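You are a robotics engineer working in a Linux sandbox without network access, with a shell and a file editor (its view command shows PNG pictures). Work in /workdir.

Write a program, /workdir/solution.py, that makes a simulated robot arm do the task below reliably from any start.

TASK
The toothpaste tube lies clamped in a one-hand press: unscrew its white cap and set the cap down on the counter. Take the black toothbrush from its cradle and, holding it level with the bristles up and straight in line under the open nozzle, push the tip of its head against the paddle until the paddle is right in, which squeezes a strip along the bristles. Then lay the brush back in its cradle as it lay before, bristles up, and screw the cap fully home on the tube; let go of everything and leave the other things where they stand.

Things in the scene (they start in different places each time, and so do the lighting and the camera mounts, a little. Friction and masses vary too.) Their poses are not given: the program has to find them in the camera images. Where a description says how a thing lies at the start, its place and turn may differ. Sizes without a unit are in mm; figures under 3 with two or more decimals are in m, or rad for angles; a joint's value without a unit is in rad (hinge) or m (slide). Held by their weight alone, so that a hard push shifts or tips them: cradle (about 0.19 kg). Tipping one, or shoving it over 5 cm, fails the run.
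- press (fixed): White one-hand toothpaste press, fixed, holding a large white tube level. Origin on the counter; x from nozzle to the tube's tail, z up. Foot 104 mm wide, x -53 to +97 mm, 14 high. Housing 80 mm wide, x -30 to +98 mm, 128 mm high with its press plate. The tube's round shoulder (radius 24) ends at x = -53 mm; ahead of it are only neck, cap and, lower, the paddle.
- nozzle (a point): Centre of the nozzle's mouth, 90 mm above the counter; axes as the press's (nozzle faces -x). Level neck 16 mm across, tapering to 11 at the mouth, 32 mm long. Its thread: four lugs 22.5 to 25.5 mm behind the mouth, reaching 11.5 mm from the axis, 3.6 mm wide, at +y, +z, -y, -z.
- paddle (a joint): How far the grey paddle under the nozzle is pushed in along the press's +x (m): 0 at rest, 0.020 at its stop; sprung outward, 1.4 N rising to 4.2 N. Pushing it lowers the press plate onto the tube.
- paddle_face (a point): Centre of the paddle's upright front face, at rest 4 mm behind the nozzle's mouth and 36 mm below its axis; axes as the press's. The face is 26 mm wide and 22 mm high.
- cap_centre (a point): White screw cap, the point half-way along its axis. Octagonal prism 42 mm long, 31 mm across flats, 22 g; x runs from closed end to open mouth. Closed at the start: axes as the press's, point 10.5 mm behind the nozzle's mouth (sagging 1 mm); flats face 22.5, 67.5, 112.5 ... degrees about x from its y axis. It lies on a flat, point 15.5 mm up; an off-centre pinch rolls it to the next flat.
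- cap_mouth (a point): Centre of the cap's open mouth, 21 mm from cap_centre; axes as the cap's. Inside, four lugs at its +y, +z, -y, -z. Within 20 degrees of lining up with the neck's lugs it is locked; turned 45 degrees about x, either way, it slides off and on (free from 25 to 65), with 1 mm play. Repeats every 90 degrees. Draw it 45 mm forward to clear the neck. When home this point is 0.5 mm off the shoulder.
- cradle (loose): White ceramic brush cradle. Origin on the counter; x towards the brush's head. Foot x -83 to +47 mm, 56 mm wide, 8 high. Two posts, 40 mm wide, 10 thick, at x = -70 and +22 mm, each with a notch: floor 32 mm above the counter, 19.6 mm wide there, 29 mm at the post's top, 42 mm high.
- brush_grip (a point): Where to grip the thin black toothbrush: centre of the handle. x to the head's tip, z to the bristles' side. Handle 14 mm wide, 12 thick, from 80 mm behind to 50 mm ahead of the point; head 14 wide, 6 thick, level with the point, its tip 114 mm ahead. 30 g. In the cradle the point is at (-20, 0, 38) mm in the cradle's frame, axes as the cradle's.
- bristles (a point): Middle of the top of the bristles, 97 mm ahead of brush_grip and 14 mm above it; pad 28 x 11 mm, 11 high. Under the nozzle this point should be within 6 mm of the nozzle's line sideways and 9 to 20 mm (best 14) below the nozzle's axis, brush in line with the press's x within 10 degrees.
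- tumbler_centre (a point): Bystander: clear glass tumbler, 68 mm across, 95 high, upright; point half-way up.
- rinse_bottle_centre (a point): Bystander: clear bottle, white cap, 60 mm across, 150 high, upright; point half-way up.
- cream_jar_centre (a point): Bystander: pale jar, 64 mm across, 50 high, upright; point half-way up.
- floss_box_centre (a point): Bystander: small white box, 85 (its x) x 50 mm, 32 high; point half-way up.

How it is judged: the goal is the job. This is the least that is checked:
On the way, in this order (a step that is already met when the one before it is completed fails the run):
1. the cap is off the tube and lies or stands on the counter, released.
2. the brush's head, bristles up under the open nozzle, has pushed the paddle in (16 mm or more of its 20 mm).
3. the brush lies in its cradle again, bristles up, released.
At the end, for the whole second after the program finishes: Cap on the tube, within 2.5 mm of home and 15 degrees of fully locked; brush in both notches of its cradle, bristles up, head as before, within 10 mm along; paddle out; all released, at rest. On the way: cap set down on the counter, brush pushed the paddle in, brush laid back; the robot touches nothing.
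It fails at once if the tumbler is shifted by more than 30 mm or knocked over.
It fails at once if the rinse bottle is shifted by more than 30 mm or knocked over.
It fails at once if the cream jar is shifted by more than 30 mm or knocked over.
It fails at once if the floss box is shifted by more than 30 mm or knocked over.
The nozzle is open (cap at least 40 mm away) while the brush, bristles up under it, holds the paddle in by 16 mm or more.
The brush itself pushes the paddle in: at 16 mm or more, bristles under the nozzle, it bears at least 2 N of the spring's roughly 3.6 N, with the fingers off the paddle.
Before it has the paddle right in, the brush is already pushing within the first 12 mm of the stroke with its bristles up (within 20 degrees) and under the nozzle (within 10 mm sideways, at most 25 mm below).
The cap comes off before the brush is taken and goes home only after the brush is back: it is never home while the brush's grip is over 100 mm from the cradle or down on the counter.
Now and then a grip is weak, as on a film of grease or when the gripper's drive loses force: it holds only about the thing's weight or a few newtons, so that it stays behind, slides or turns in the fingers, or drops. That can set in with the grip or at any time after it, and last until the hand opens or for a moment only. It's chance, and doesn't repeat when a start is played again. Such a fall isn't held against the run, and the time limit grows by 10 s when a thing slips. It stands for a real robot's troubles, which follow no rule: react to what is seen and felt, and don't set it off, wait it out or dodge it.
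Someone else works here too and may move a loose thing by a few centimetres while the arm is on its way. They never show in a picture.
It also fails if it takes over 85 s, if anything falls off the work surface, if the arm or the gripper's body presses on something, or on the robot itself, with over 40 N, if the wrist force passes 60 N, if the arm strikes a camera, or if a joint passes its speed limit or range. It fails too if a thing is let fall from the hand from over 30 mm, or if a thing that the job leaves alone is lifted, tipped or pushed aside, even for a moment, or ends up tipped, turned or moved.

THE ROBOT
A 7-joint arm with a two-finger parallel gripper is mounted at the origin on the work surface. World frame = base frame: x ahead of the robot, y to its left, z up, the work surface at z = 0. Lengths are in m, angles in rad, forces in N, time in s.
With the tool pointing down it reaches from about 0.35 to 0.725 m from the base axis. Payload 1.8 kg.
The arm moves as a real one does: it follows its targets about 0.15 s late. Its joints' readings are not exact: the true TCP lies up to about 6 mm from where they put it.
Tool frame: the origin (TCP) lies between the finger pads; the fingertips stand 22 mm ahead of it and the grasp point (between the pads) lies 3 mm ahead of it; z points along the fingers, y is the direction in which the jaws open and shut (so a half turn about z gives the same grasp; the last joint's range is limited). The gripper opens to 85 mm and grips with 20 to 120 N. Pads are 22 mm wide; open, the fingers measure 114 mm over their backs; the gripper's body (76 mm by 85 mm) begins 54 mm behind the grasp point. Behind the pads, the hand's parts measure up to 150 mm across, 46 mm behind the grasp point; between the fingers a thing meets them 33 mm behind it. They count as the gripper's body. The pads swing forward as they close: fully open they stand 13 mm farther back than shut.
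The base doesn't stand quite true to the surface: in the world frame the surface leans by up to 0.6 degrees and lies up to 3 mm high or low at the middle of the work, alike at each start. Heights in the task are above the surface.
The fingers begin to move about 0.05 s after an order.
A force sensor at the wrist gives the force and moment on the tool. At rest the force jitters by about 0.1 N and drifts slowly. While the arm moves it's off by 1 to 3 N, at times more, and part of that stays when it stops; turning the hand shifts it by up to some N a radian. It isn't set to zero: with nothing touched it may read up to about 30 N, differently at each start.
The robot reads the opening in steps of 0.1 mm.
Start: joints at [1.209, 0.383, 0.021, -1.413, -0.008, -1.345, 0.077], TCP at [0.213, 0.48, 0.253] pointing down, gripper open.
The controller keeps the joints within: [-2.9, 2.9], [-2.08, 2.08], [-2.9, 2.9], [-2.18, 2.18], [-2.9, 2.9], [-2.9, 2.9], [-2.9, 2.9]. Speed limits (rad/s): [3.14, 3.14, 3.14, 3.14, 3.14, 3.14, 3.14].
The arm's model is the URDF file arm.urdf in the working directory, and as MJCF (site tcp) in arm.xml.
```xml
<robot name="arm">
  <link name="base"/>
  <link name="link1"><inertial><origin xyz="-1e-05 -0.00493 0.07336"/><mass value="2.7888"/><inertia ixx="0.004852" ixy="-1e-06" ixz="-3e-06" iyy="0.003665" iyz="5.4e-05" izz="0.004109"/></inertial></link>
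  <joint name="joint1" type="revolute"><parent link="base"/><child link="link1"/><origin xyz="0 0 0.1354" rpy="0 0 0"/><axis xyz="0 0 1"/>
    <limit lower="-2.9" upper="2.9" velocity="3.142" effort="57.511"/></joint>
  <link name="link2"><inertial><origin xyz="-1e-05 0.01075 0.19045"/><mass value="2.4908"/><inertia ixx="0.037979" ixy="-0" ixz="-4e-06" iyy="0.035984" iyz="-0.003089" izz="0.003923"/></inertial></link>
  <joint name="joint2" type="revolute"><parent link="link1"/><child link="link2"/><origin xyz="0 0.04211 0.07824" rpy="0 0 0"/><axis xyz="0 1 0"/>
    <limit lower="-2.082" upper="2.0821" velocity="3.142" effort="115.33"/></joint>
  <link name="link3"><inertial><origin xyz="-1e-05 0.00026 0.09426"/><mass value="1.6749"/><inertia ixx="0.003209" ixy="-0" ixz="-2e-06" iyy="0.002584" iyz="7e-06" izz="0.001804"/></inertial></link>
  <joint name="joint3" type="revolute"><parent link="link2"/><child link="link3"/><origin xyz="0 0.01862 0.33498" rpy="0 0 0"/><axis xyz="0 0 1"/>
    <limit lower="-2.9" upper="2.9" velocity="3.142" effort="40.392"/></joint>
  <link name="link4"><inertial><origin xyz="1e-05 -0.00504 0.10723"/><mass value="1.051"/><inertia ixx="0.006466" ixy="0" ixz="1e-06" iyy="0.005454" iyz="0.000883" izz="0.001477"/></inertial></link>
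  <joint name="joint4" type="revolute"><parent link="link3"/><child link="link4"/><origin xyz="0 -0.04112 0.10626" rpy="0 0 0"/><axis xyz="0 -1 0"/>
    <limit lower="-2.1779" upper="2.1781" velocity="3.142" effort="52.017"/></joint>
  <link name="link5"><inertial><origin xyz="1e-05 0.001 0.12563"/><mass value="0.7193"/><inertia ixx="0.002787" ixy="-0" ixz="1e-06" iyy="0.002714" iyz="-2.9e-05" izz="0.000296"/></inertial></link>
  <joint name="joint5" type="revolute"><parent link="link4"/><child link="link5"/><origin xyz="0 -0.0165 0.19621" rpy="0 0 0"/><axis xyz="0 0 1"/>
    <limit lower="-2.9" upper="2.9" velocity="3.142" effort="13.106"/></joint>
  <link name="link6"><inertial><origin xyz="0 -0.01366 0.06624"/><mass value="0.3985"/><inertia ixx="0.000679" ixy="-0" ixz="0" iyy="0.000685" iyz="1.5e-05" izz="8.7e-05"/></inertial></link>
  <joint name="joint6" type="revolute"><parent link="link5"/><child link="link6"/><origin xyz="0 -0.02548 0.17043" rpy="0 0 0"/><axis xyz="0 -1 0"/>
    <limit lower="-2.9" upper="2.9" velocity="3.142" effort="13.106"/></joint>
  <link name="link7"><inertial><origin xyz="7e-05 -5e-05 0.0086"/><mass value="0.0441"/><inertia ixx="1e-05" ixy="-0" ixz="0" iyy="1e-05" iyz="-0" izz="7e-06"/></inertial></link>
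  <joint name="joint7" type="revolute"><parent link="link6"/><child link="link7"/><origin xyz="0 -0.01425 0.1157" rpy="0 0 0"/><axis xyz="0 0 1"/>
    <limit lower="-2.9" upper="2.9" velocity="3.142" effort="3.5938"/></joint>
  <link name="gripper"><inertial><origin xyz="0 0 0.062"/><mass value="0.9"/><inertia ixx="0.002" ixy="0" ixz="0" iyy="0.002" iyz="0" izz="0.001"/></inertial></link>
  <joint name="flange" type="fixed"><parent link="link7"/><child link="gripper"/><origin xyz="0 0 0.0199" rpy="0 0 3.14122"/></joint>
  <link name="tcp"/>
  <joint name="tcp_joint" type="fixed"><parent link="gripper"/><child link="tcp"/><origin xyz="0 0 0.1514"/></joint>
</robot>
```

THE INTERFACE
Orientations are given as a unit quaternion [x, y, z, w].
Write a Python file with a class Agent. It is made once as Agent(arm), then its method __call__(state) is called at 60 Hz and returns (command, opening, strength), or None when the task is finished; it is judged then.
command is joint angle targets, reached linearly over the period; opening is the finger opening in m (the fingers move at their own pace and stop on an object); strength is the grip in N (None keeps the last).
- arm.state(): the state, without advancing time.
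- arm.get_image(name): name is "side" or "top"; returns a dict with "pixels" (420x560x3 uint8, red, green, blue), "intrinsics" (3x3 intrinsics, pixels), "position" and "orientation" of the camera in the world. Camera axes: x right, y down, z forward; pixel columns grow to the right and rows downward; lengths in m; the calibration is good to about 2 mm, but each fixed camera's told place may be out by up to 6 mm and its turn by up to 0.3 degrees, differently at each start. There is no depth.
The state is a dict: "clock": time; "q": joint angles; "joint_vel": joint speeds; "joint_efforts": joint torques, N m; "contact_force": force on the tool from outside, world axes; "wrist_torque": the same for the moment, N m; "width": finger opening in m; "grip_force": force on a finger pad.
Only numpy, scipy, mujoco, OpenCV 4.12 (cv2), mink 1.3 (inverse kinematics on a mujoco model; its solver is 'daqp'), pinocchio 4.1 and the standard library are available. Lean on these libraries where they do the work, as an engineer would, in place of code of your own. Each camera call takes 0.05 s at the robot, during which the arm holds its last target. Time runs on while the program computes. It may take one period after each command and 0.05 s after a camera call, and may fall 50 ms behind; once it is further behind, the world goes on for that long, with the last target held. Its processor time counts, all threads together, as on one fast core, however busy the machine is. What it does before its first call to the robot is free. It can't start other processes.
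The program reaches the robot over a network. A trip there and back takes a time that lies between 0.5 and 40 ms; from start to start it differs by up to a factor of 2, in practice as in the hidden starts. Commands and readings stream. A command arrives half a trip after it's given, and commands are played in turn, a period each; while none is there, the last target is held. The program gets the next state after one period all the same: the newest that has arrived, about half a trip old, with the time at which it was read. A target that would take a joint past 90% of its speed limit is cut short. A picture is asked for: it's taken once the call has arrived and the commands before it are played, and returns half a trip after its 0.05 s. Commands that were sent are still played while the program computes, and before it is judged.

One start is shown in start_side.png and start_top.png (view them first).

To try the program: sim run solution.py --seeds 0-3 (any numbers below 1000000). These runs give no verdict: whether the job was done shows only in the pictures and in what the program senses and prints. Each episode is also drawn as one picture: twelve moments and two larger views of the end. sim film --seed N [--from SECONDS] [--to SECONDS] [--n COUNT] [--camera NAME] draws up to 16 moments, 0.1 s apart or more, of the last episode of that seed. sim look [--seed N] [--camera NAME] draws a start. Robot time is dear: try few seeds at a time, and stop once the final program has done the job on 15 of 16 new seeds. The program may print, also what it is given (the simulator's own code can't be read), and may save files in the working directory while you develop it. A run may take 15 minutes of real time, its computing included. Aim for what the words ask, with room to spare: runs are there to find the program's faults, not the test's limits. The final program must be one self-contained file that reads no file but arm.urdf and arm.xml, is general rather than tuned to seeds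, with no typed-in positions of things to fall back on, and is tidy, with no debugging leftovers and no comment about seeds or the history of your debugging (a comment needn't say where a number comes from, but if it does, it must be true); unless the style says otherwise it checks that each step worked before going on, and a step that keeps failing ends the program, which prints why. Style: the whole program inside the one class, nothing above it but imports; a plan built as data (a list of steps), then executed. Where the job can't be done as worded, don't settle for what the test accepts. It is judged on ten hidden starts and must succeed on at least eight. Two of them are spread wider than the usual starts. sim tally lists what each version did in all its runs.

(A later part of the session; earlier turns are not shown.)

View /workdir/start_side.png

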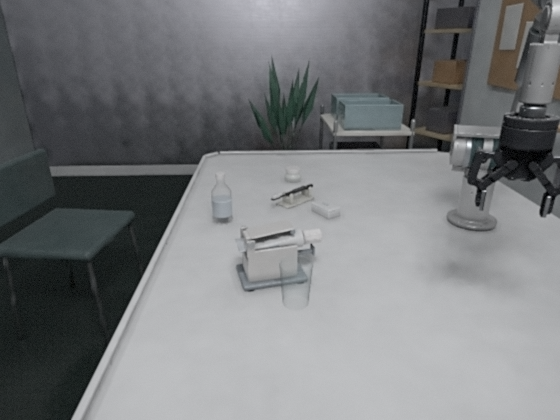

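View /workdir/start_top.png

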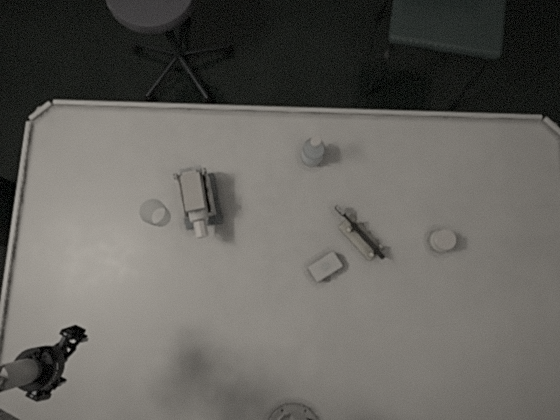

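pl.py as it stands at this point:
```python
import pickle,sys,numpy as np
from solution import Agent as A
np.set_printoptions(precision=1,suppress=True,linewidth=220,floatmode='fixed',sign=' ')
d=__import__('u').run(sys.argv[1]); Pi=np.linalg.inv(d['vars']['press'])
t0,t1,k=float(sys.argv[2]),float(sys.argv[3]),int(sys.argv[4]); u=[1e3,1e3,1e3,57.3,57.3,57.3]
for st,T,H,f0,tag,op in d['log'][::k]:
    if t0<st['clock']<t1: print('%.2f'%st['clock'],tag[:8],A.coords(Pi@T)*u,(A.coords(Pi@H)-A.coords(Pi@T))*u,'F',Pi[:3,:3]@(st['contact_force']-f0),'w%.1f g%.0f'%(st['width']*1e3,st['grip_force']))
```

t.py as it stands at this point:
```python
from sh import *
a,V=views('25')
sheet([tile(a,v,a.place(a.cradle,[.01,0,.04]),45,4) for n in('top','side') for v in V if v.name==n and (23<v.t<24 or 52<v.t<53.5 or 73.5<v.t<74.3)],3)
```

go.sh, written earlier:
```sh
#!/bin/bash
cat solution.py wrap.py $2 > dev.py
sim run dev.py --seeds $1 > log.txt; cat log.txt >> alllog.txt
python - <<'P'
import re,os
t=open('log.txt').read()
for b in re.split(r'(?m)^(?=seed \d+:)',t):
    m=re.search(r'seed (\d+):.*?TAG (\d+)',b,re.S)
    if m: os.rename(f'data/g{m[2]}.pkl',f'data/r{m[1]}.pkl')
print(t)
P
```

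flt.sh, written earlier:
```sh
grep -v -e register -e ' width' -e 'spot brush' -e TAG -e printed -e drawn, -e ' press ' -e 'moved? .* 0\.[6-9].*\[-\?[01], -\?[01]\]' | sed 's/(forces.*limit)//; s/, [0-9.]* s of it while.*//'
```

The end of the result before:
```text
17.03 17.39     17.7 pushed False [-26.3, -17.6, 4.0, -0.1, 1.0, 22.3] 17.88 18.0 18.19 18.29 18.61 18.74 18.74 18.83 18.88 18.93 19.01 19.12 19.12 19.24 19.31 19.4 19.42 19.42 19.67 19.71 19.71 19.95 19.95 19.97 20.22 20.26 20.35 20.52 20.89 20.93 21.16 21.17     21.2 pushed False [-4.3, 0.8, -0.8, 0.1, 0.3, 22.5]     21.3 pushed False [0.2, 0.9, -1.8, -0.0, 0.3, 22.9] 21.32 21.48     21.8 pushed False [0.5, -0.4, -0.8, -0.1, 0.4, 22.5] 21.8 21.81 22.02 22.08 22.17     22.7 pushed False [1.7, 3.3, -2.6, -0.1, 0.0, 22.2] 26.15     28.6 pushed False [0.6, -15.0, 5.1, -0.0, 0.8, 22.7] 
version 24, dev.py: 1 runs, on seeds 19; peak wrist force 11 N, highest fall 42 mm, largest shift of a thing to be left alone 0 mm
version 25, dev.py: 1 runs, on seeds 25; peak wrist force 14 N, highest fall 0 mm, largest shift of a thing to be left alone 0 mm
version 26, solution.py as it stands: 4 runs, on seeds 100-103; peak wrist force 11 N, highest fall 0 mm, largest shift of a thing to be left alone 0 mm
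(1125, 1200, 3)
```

```bash
cd /workdir; sed -i 's/cat solution.py wrap.py/cat dbg.py wrap.py/' go.sh; cat > fake.py <<'P'

class Agent(Agent):
    def make_plan(s): return super().make_plan()[:9]
P
./go.sh 100 fake.py | bash flt.sh; T=$(grep ' pushed' log.txt | awk '{print $1}'); python pl.py 100 $(python -c "print($T-2.6, $T+.6)") 6
```

```text
seed 100: ran (36.22 s
  peaks : {'wrist_N': 8.82, 'joint_speed': 0.65}
    14.2  gripped 0.0300 45.3043 [-0.14, 0.18, -0.71]
    18.0  drawn [-52.12, 1.02, -2.33] 1.9022 0.0301
    21.2  deeper -0.0008 [0.71, -1.43] 1.9022
    22.7  brush [521.8, -95.3, 41.8, 37.2, 0.0, 0.0]
    27.1  gripped 0.0129 43.3753 0.0020
    30.4  in hand 0.3425 [-3.0, 0.0, 1.7, -0.0, 0.6, 0.0] 43.0419
    33.0  pushed [16.29, 1.57, -0.78, -4.56, 10.99, 3.26] [-8.23, -1.54, 2.04] 43.0419
    34.9  in hand 0.3471 [-0.3, 0.0, -0.0, 0.0, -0.0, 0.0] 42.9920
    The brush met the paddle's stop about 16 mm in.
    Done: brush pasted and back in its cradle, cap locked.
1 run

30.46  in hand [-207.8    0.0   71.1   -0.0   -0.1    0.0] [-2.0  0.7  0.5  0.1  0.2  0.0] F [-0.0  0.2 -0.4] w12.9 g43
30.56  in hand [-204.8    0.0   70.1    0.0   -0.5   -0.0] [-4.7  0.7  1.3  0.1  0.5  0.0] F [-0.3  0.2 -0.4] w12.9 g43
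30.66  in hand [-204.1    0.0   69.8    0.0   -0.6    0.0] [-3.4  0.3  0.6  0.1  0.3 -0.0] F [ 0.8  0.0 -0.3] w12.9 g43
30.76  in hand [-204.1    0.0   69.8    0.0   -0.6    0.0] [-1.4 -0.3 -0.2  0.1  0.2 -0.1] F [ 0.4 -0.5  0.0] w12.9 g43
30.86  in hand [-204.1    0.0   69.8    0.0   -0.6    0.0] [-0.7 -0.5 -0.4  0.0  0.1 -0.1] F [-0.1 -0.2 -0.3] w12.9 g43
30.96  in hand [-203.2    0.0   69.8    0.0   -0.6    0.0] [-1.4 -0.5 -0.4  0.0  0.1 -0.1] F [-0.0  0.0 -0.0] w12.9 g43
31.06  in hand [-201.4   -0.0   69.8    0.0   -0.6    0.0] [-3.3 -0.4 -0.5 -0.0  0.1 -0.0] F [-0.1  0.4  0.0] w12.9 g43
31.16  in hand [-199.6   -0.0   69.8    0.0   -0.6    0.0] [-4.2 -1.5 -1.1 -0.0  0.1 -0.2] F [-0.4 -0.4  0.6] w12.9 g43
31.26  in hand [-197.8   -0.0   69.8    0.0   -0.6    0.0] [-3.9 -1.0 -0.9 -0.0  0.1 -0.1] F [-0.2 -0.1  0.0] w12.9 g43
31.36  in hand [-196.0   -0.0   69.8    0.0   -0.6    0.0] [-3.5 -0.6 -0.5 -0.0  0.0 -0.1] F [ 0.7 -0.6  0.5] w12.9 g43
31.46  in hand [-194.2   -0.0   69.8    0.0   -0.6    0.0] [-3.3 -0.4 -0.3 -0.0  0.0 -0.0] F [-0.5 -0.2  0.1] w12.9 g43
31.56  in hand [-192.4   -0.0   69.8    0.0   -0.6    0.0] [-3.2 -0.2 -0.2 -0.0  0.0 -0.0] F [-0.2  0.2  0.2] w12.9 g43
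31.66  in hand [-190.6   -0.0   69.8    0.0   -0.6    0.0] [-3.4 -0.1 -0.1 -0.0  0.1 -0.0] F [-0.6 -0.9  1.4] w12.9 g43
31.76  in hand [-188.8   -0.0   69.8    0.0   -0.6    0.0] [-4.8  0.4 -0.4 -0.1  0.2  0.1] F [-1.6 -0.1  0.4] w12.9 g43
31.86  in hand [-187.0   -0.0   69.8    0.0   -0.6    0.0] [-4.6  0.3 -0.4 -0.1  0.2  0.0] F [-1.8 -0.3 -0.0] w12.9 g43
31.96  in hand [-185.2   -0.0   69.8    0.0   -0.6    0.0] [-4.5  0.3 -0.4 -0.1  0.2  0.0] F [-1.4 -0.7 -0.0] w12.9 g43
32.06  in hand [-183.4   -0.0   69.8    0.0   -0.6    0.0] [-4.5  0.4 -0.4 -0.1  0.2  0.0] F [-2.3 -0.7 -0.2] w12.9 g43
32.16  in hand [-181.6   -0.0   69.8    0.0   -0.6    0.0] [-4.4  0.4 -0.4 -0.1  0.2  0.0] F [-3.2 -0.5 -0.1] w12.9 g43
32.26  in hand [-179.8   -0.0   69.8    0.0   -0.6    0.0] [-4.4  0.4 -0.4 -0.1  0.2  0.0] F [-3.3 -0.6 -0.1] w12.9 g43
32.36  in hand [-178.0   -0.0   69.8    0.0   -0.6    0.0] [-4.3  0.4 -0.4 -0.1  0.2  0.0] F [-3.4 -0.7 -0.1] w12.9 g43
32.46  in hand [-176.2   -0.0   69.8    0.0   -0.6    0.0] [-4.3  0.4 -0.3 -0.1  0.2  0.0] F [-3.1 -1.0 -0.5] w12.9 g43
32.56  in hand [-174.4   -0.0   69.8    0.0   -0.6    0.0] [-4.3  0.4 -0.3 -0.0  0.2  0.0] F [-3.6 -0.9  0.0] w12.9 g43
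32.66  in hand [-172.6   -0.0   69.8    0.0   -0.6    0.0] [-4.3  0.4 -0.3 -0.0  0.2  0.0] F [-3.5 -0.3  0.1] w12.9 g43
32.76  in hand [-170.8   -0.0   69.8    0.0   -0.6    0.0] [-4.3  0.5 -0.3 -0.0  0.2  0.0] F [-4.3 -0.3 -0.1] w12.9 g43
32.86  in hand [-169.0   -0.0   69.8    0.0   -0.6    0.0] [-4.9  0.6 -0.4 -0.1  0.3  0.1] F [-5.1 -0.6  0.1] w12.9 g43
32.96  in hand [-167.2   -0.0   69.8    0.0   -0.6    0.0] [-6.6  1.1 -0.6 -0.2  0.5  0.1] F [-7.5 -1.4  1.6] w12.9 g43
33.06  pushed [-169.3   -0.0   69.8    0.0   -0.6    0.0] [-4.3  1.8 -0.9 -0.3  0.7  0.2] F [-8.8 -1.3  1.6] w12.9 g43
33.16  pushed [-169.3   -0.0   69.8    0.0   -0.6    0.0] [-4.3  2.1 -1.0 -0.3  0.7  0.2] F [-8.8 -1.0  1.6] w12.9 g43
33.26  pushed [-169.3   -0.0   69.8    0.0   -0.6    0.0] [-4.3  2.1 -1.0 -0.3  0.8  0.2] F [-8.7 -1.2  1.2] w12.9 g43
33.36  pushed [-169.3   -0.0   69.8    0.0   -0.6    0.0] [-4.3  2.1 -1.0 -0.3  0.8  0.2] F [-8.6 -1.1  1.4] w12.9 g43
33.46  pushed [-169.3   -0.0   69.8    0.0   -0.6    0.0] [-4.3  2.1 -1.0 -0.3  0.8  0.2] F [-8.8 -0.9  1.2] w12.9 g43
33.56  pushed [-169.7    0.0   69.8   -0.0   -0.6   -0.0] [-4.0  2.1 -1.1 -0.3  0.8  0.2] F [-8.7 -0.9  1.3] w12.9 g43
```

```bash
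cd /workdir; sim run solution.py --seeds 104-109 | tee -a final.txt | bash flt.sh
```

```text
seed 104: ran (60.83 s
  peaks : {'wrist_N': 9.66, 'joint_speed': 0.54}
    The brush met the paddle's stop about 20 mm in.
    The grip came out weak; gripping again.
    The grip came out weak; gripping again.
    The grip came out weak; gripping again.
    Done: brush pasted and back in its cradle, cap locked.
seed 105: ran (57.09 s
  peaks : {'wrist_N': 9.81, 'joint_speed': 0.48}
    The brush met the paddle's stop about 23 mm in.
    Done: brush pasted and back in its cradle, cap locked.
seed 106: ran (62.51 s
  peaks : {'wrist_N': 14.44, 'joint_speed': 0.59}
    The brush met the paddle's stop about 19 mm in.
    Done: brush pasted and back in its cradle, cap locked.
seed 107: ran (56.9 s
  peaks : {'wrist_N': 10.01, 'joint_speed': 0.63}
    The brush met the paddle's stop about 18 mm in.
    Done: brush pasted and back in its cradle, cap locked.
seed 108: ran (57.53 s
  peaks : {'wrist_N': 11.87, 'joint_speed': 0.67}
    The brush met the paddle's stop about 19 mm in.
    Done: brush pasted and back in its cradle, cap locked.
seed 109: ran (60.21 s
  peaks : {'wrist_N': 9.64, 'joint_speed': 0.58}
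    The brush met the paddle's stop about 17 mm in.
    find_cap: the cap is not to be seen; trying again.
    Done: brush pasted and back in its cradle, cap locked.
6 run
```

```bash
cd /workdir; sim run solution.py --seeds 110-115 | tee -a final.txt | bash flt.sh; sim tally | tail -3
cat > t.py <<'P'
import cv2,re,numpy as np
fs=re.findall(r'seed (\d+) drawn, picture: (\S+)',open('final.txt').read())
for k in range(0,16,4):
    rows=[]
    for s,f in fs[k:k+4]:
        im=cv2.imread(f)
        first=cv2.resize(im[80:190,80:230],(450,330),interpolation=cv2.INTER_CUBIC)
        side=cv2.resize(im[675+160:675+380,600+160:600+460],(450,330),interpolation=cv2.INTER_CUBIC)
        top=cv2.resize(im[675+110:675+330,90:510],(630,330),interpolation=cv2.INTER_CUBIC)
        r=np.hstack([first,side,top]); cv2.putText(r,s+' start | end | end',(5,20),0,.6,(0,255,255),2); rows.append(r)
    cv2.imwrite(f'pics/end{k//4}.png',np.vstack(rows))
P
python t.py
```

View /workdir/pics/end0.png

View /workdir/pics/end1.png

View /workdir/pics/end2.png

View /workdir/pics/end3.png

```text
seed 110: ran (60.49 s
  peaks : {'wrist_N': 11.24, 'joint_speed': 0.6}
    The grip came out weak; gripping again.
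    The brush met the paddle's stop about 18 mm in.
    Done: brush pasted and back in its cradle, cap locked.
seed 111: ran (56.08 s
  peaks : {'wrist_N': 11.95, 'joint_speed': 0.66}
    The brush met the paddle's stop about 19 mm in.
    Done: brush pasted and back in its cradle, cap locked.
seed 112: ran (56.68 s
  peaks : {'wrist_N': 9.79, 'joint_speed': 0.45}
    The brush met the paddle's stop about 22 mm in.
    Done: brush pasted and back in its cradle, cap locked.
seed 113: ran (57.13 s
  peaks : {'wrist_N': 13.14, 'joint_speed': 0.63}
    The brush met the paddle's stop about 19 mm in.
    The grip came out weak; gripping again.
    Done: brush pasted and back in its cradle, cap locked.
seed 114: ran (58.96 s
  peaks : {'wrist_N': 10.25, 'joint_speed': 0.56}
    The grip came out weak; gripping again.
    The brush met the paddle's stop about 18 mm in.
    Done: brush pasted and back in its cradle, cap locked.
seed 115: ran (78.76 s
  peaks : {'wrist_N': 10.73, 'joint_speed': 0.67}
    The brush met the paddle's stop about 20 mm in.
    put_cap_on: the cap slipped or does not go onto the neck; trying again.
    Done: brush pasted and back in its cradle, cap locked.
6 run
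version 25, dev.py: 1 runs, on seeds 25; peak wrist force 14 N, highest fall 0 mm, largest shift of a thing to be left alone 0 mm
version 26, solution.py as it stands: 16 runs, on seeds 100-115; peak wrist force 14 N, highest fall 0 mm, largest shift of a thing to be left alone 0 mm
version 27, dev.py: 1 runs, on seeds 100; peak wrist force 9 N, highest fall 0 mm, largest shift of a thing to be left alone 0 mm
```

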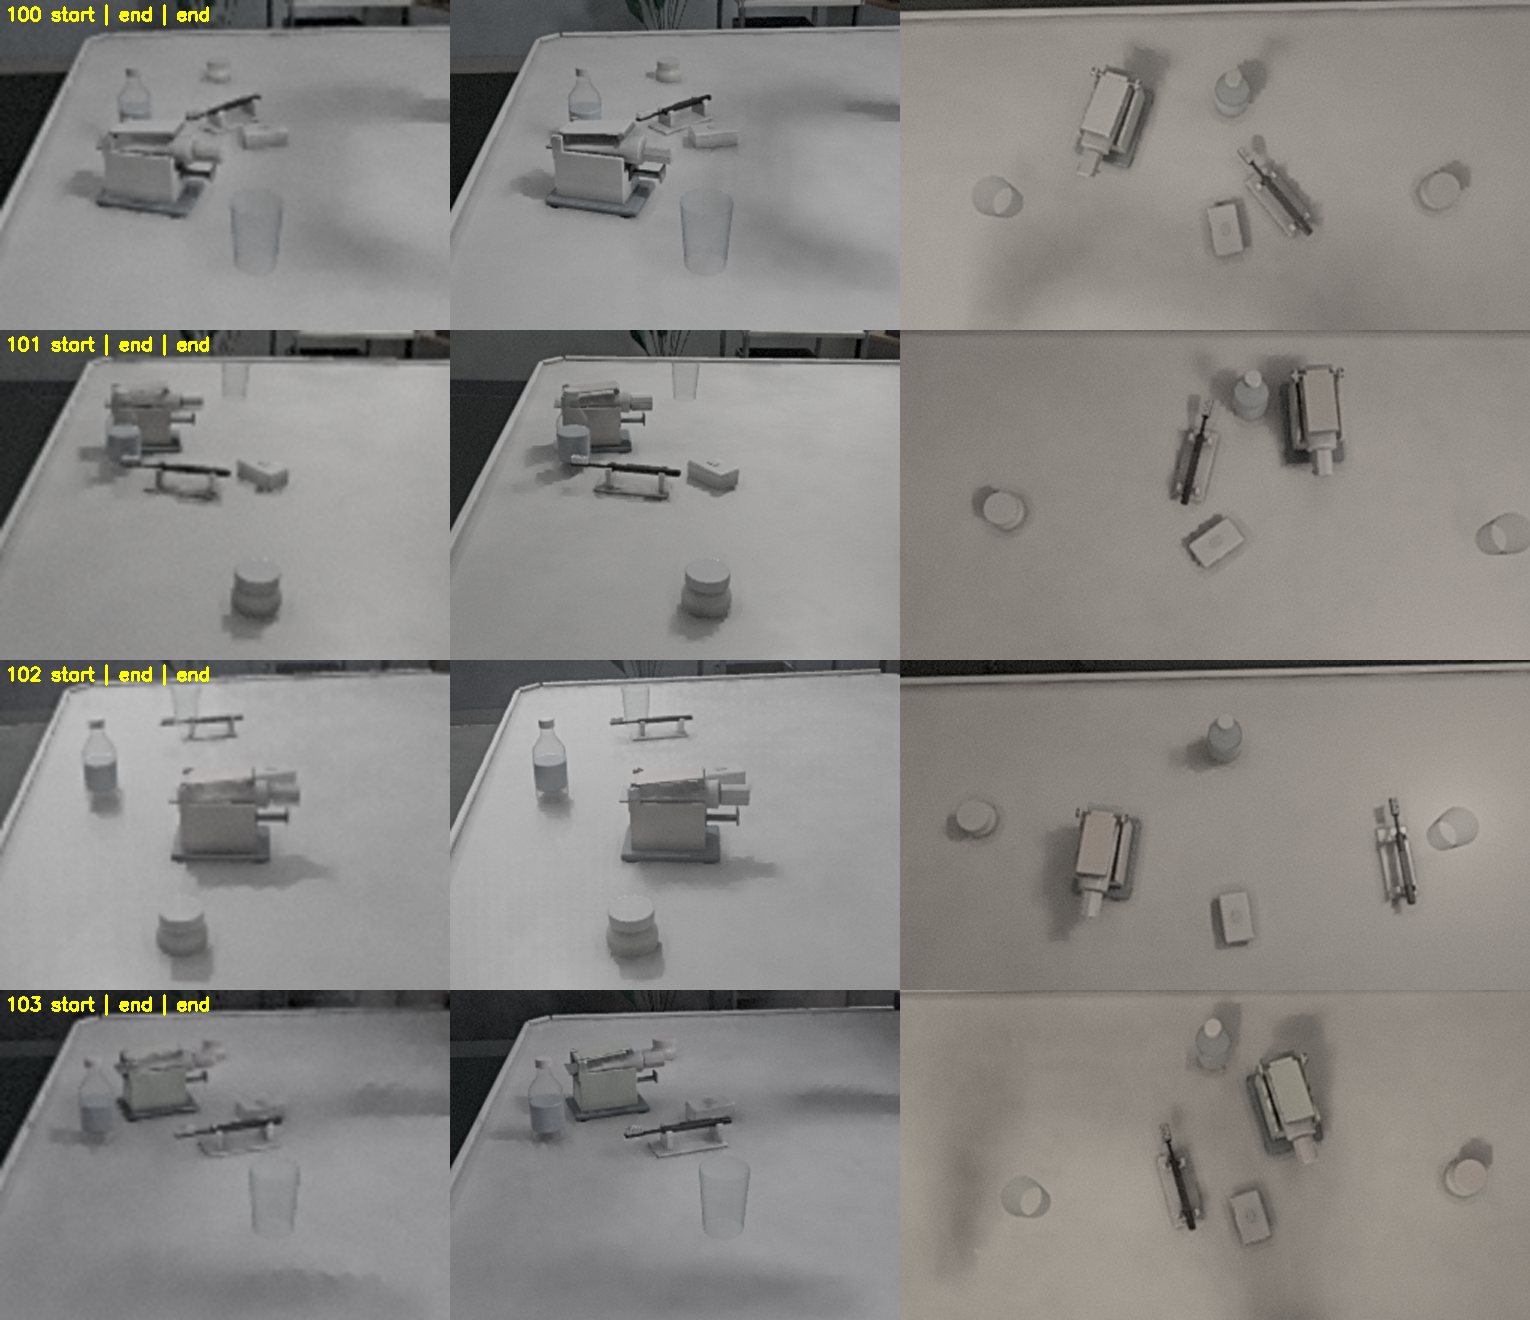

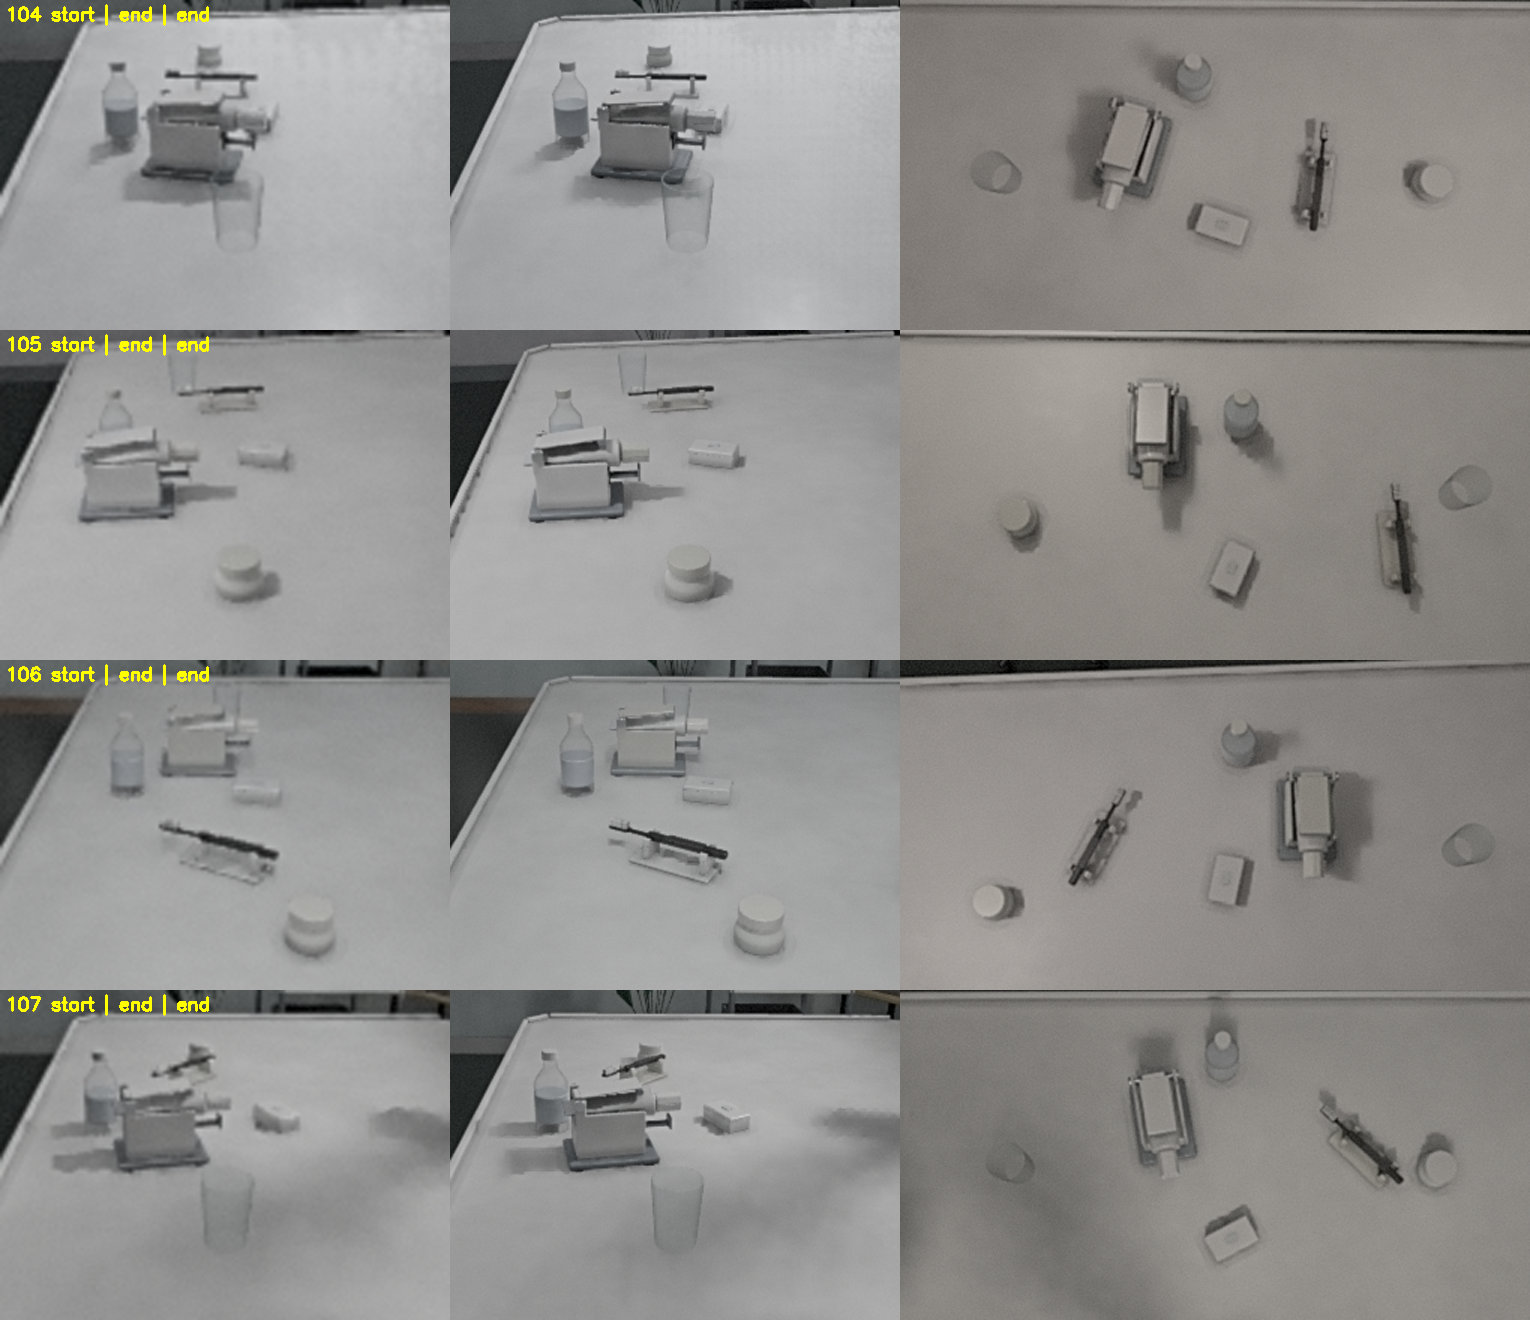

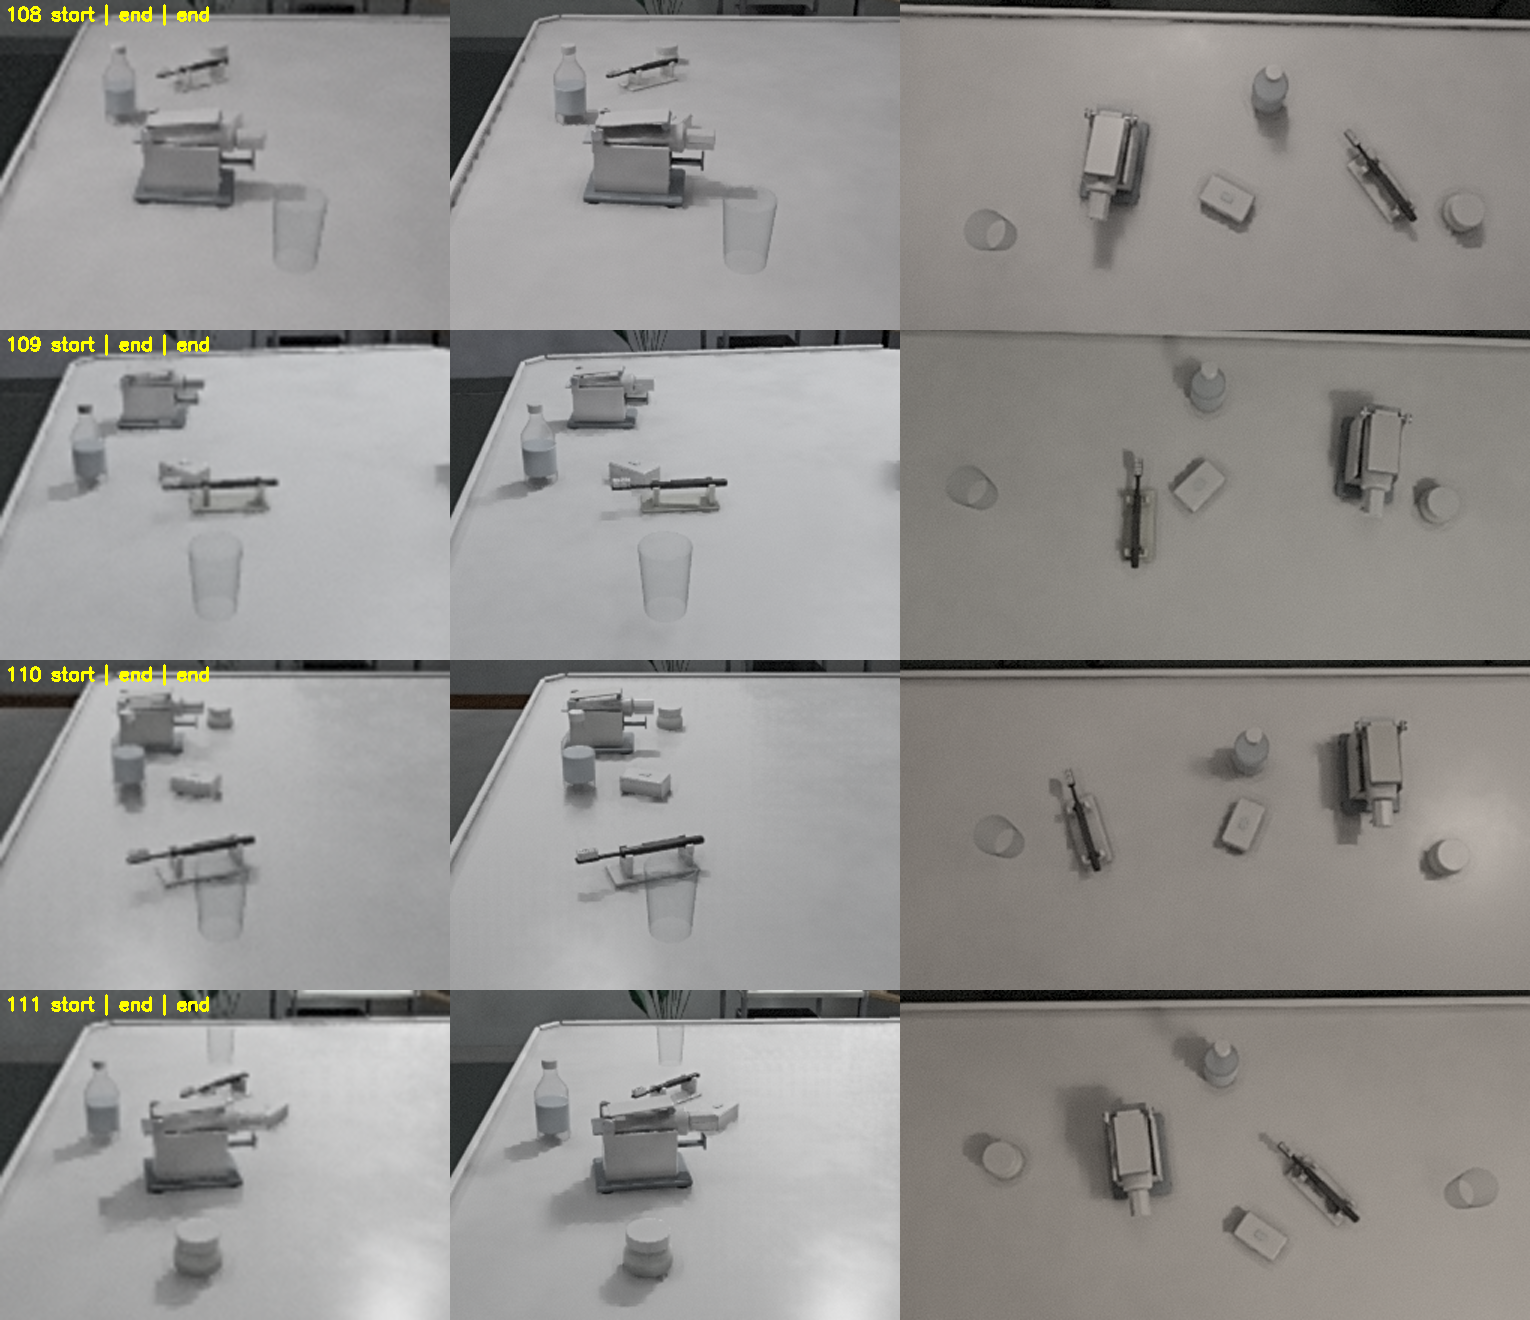

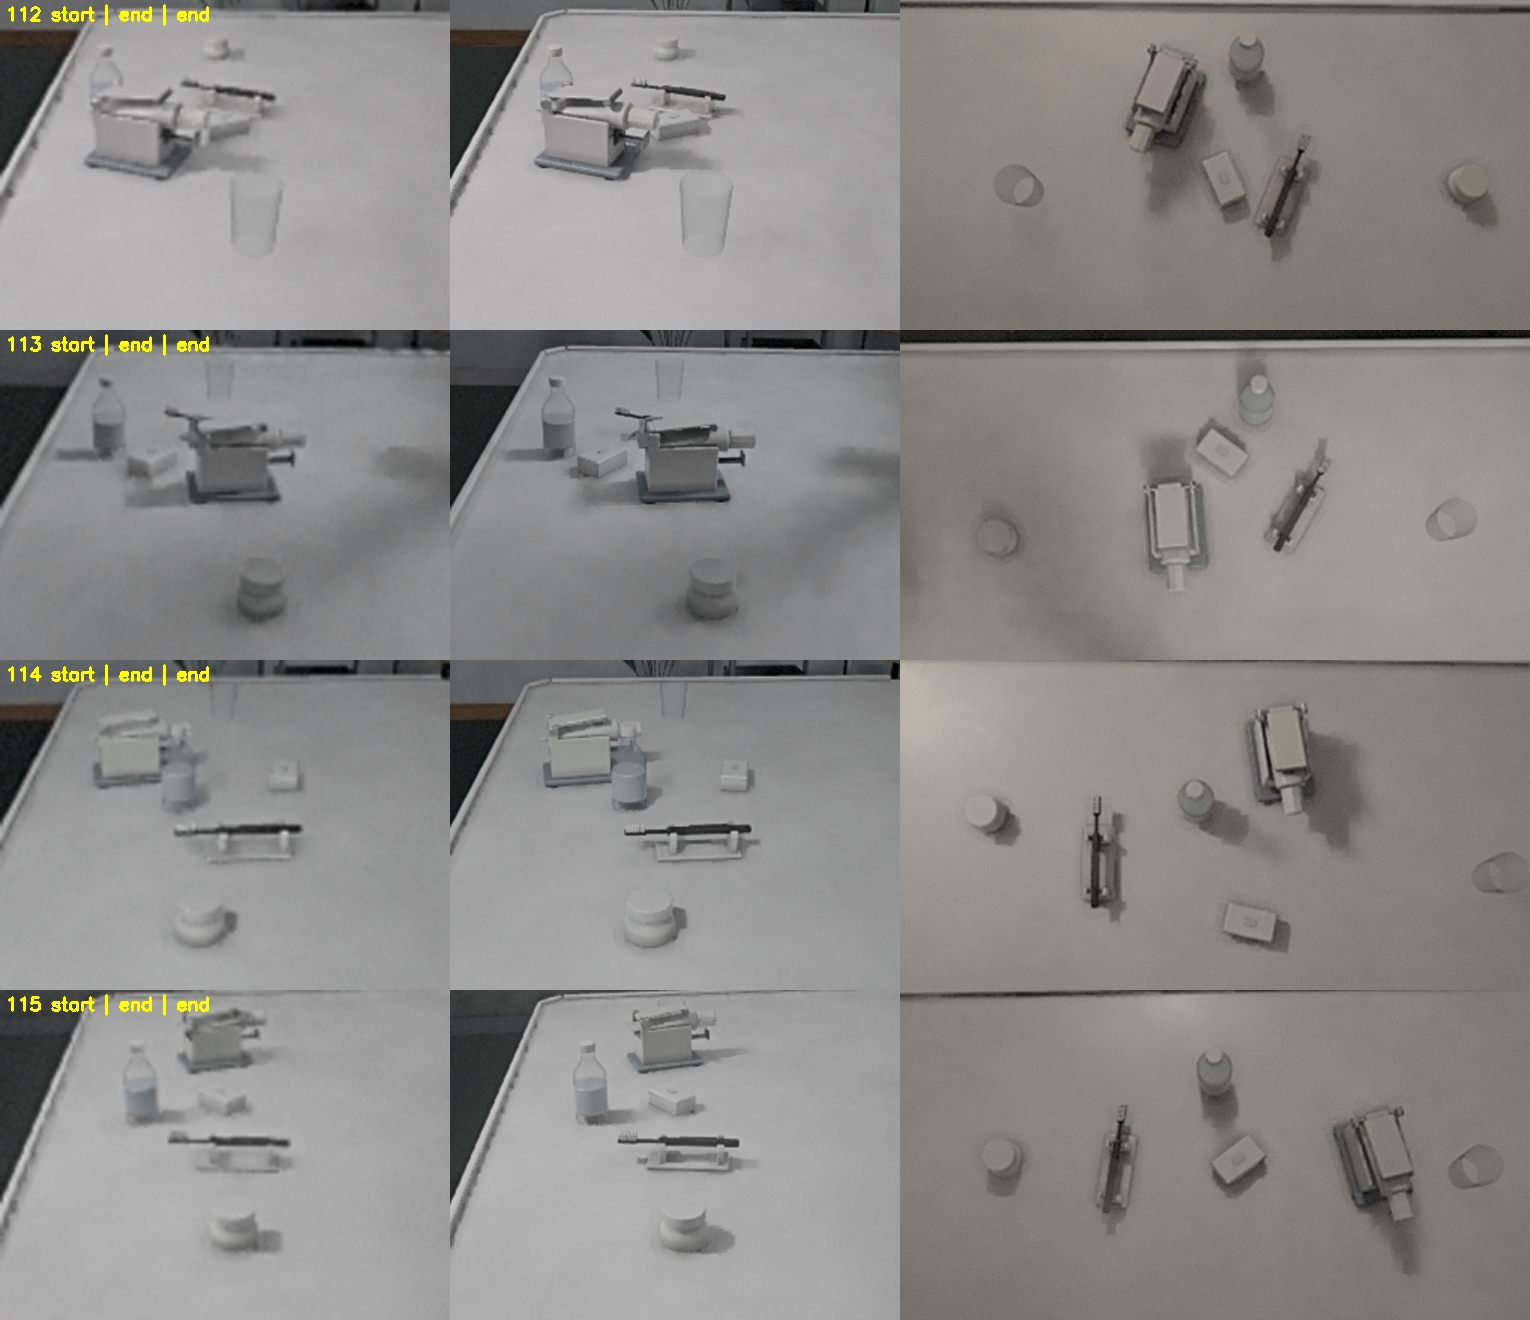

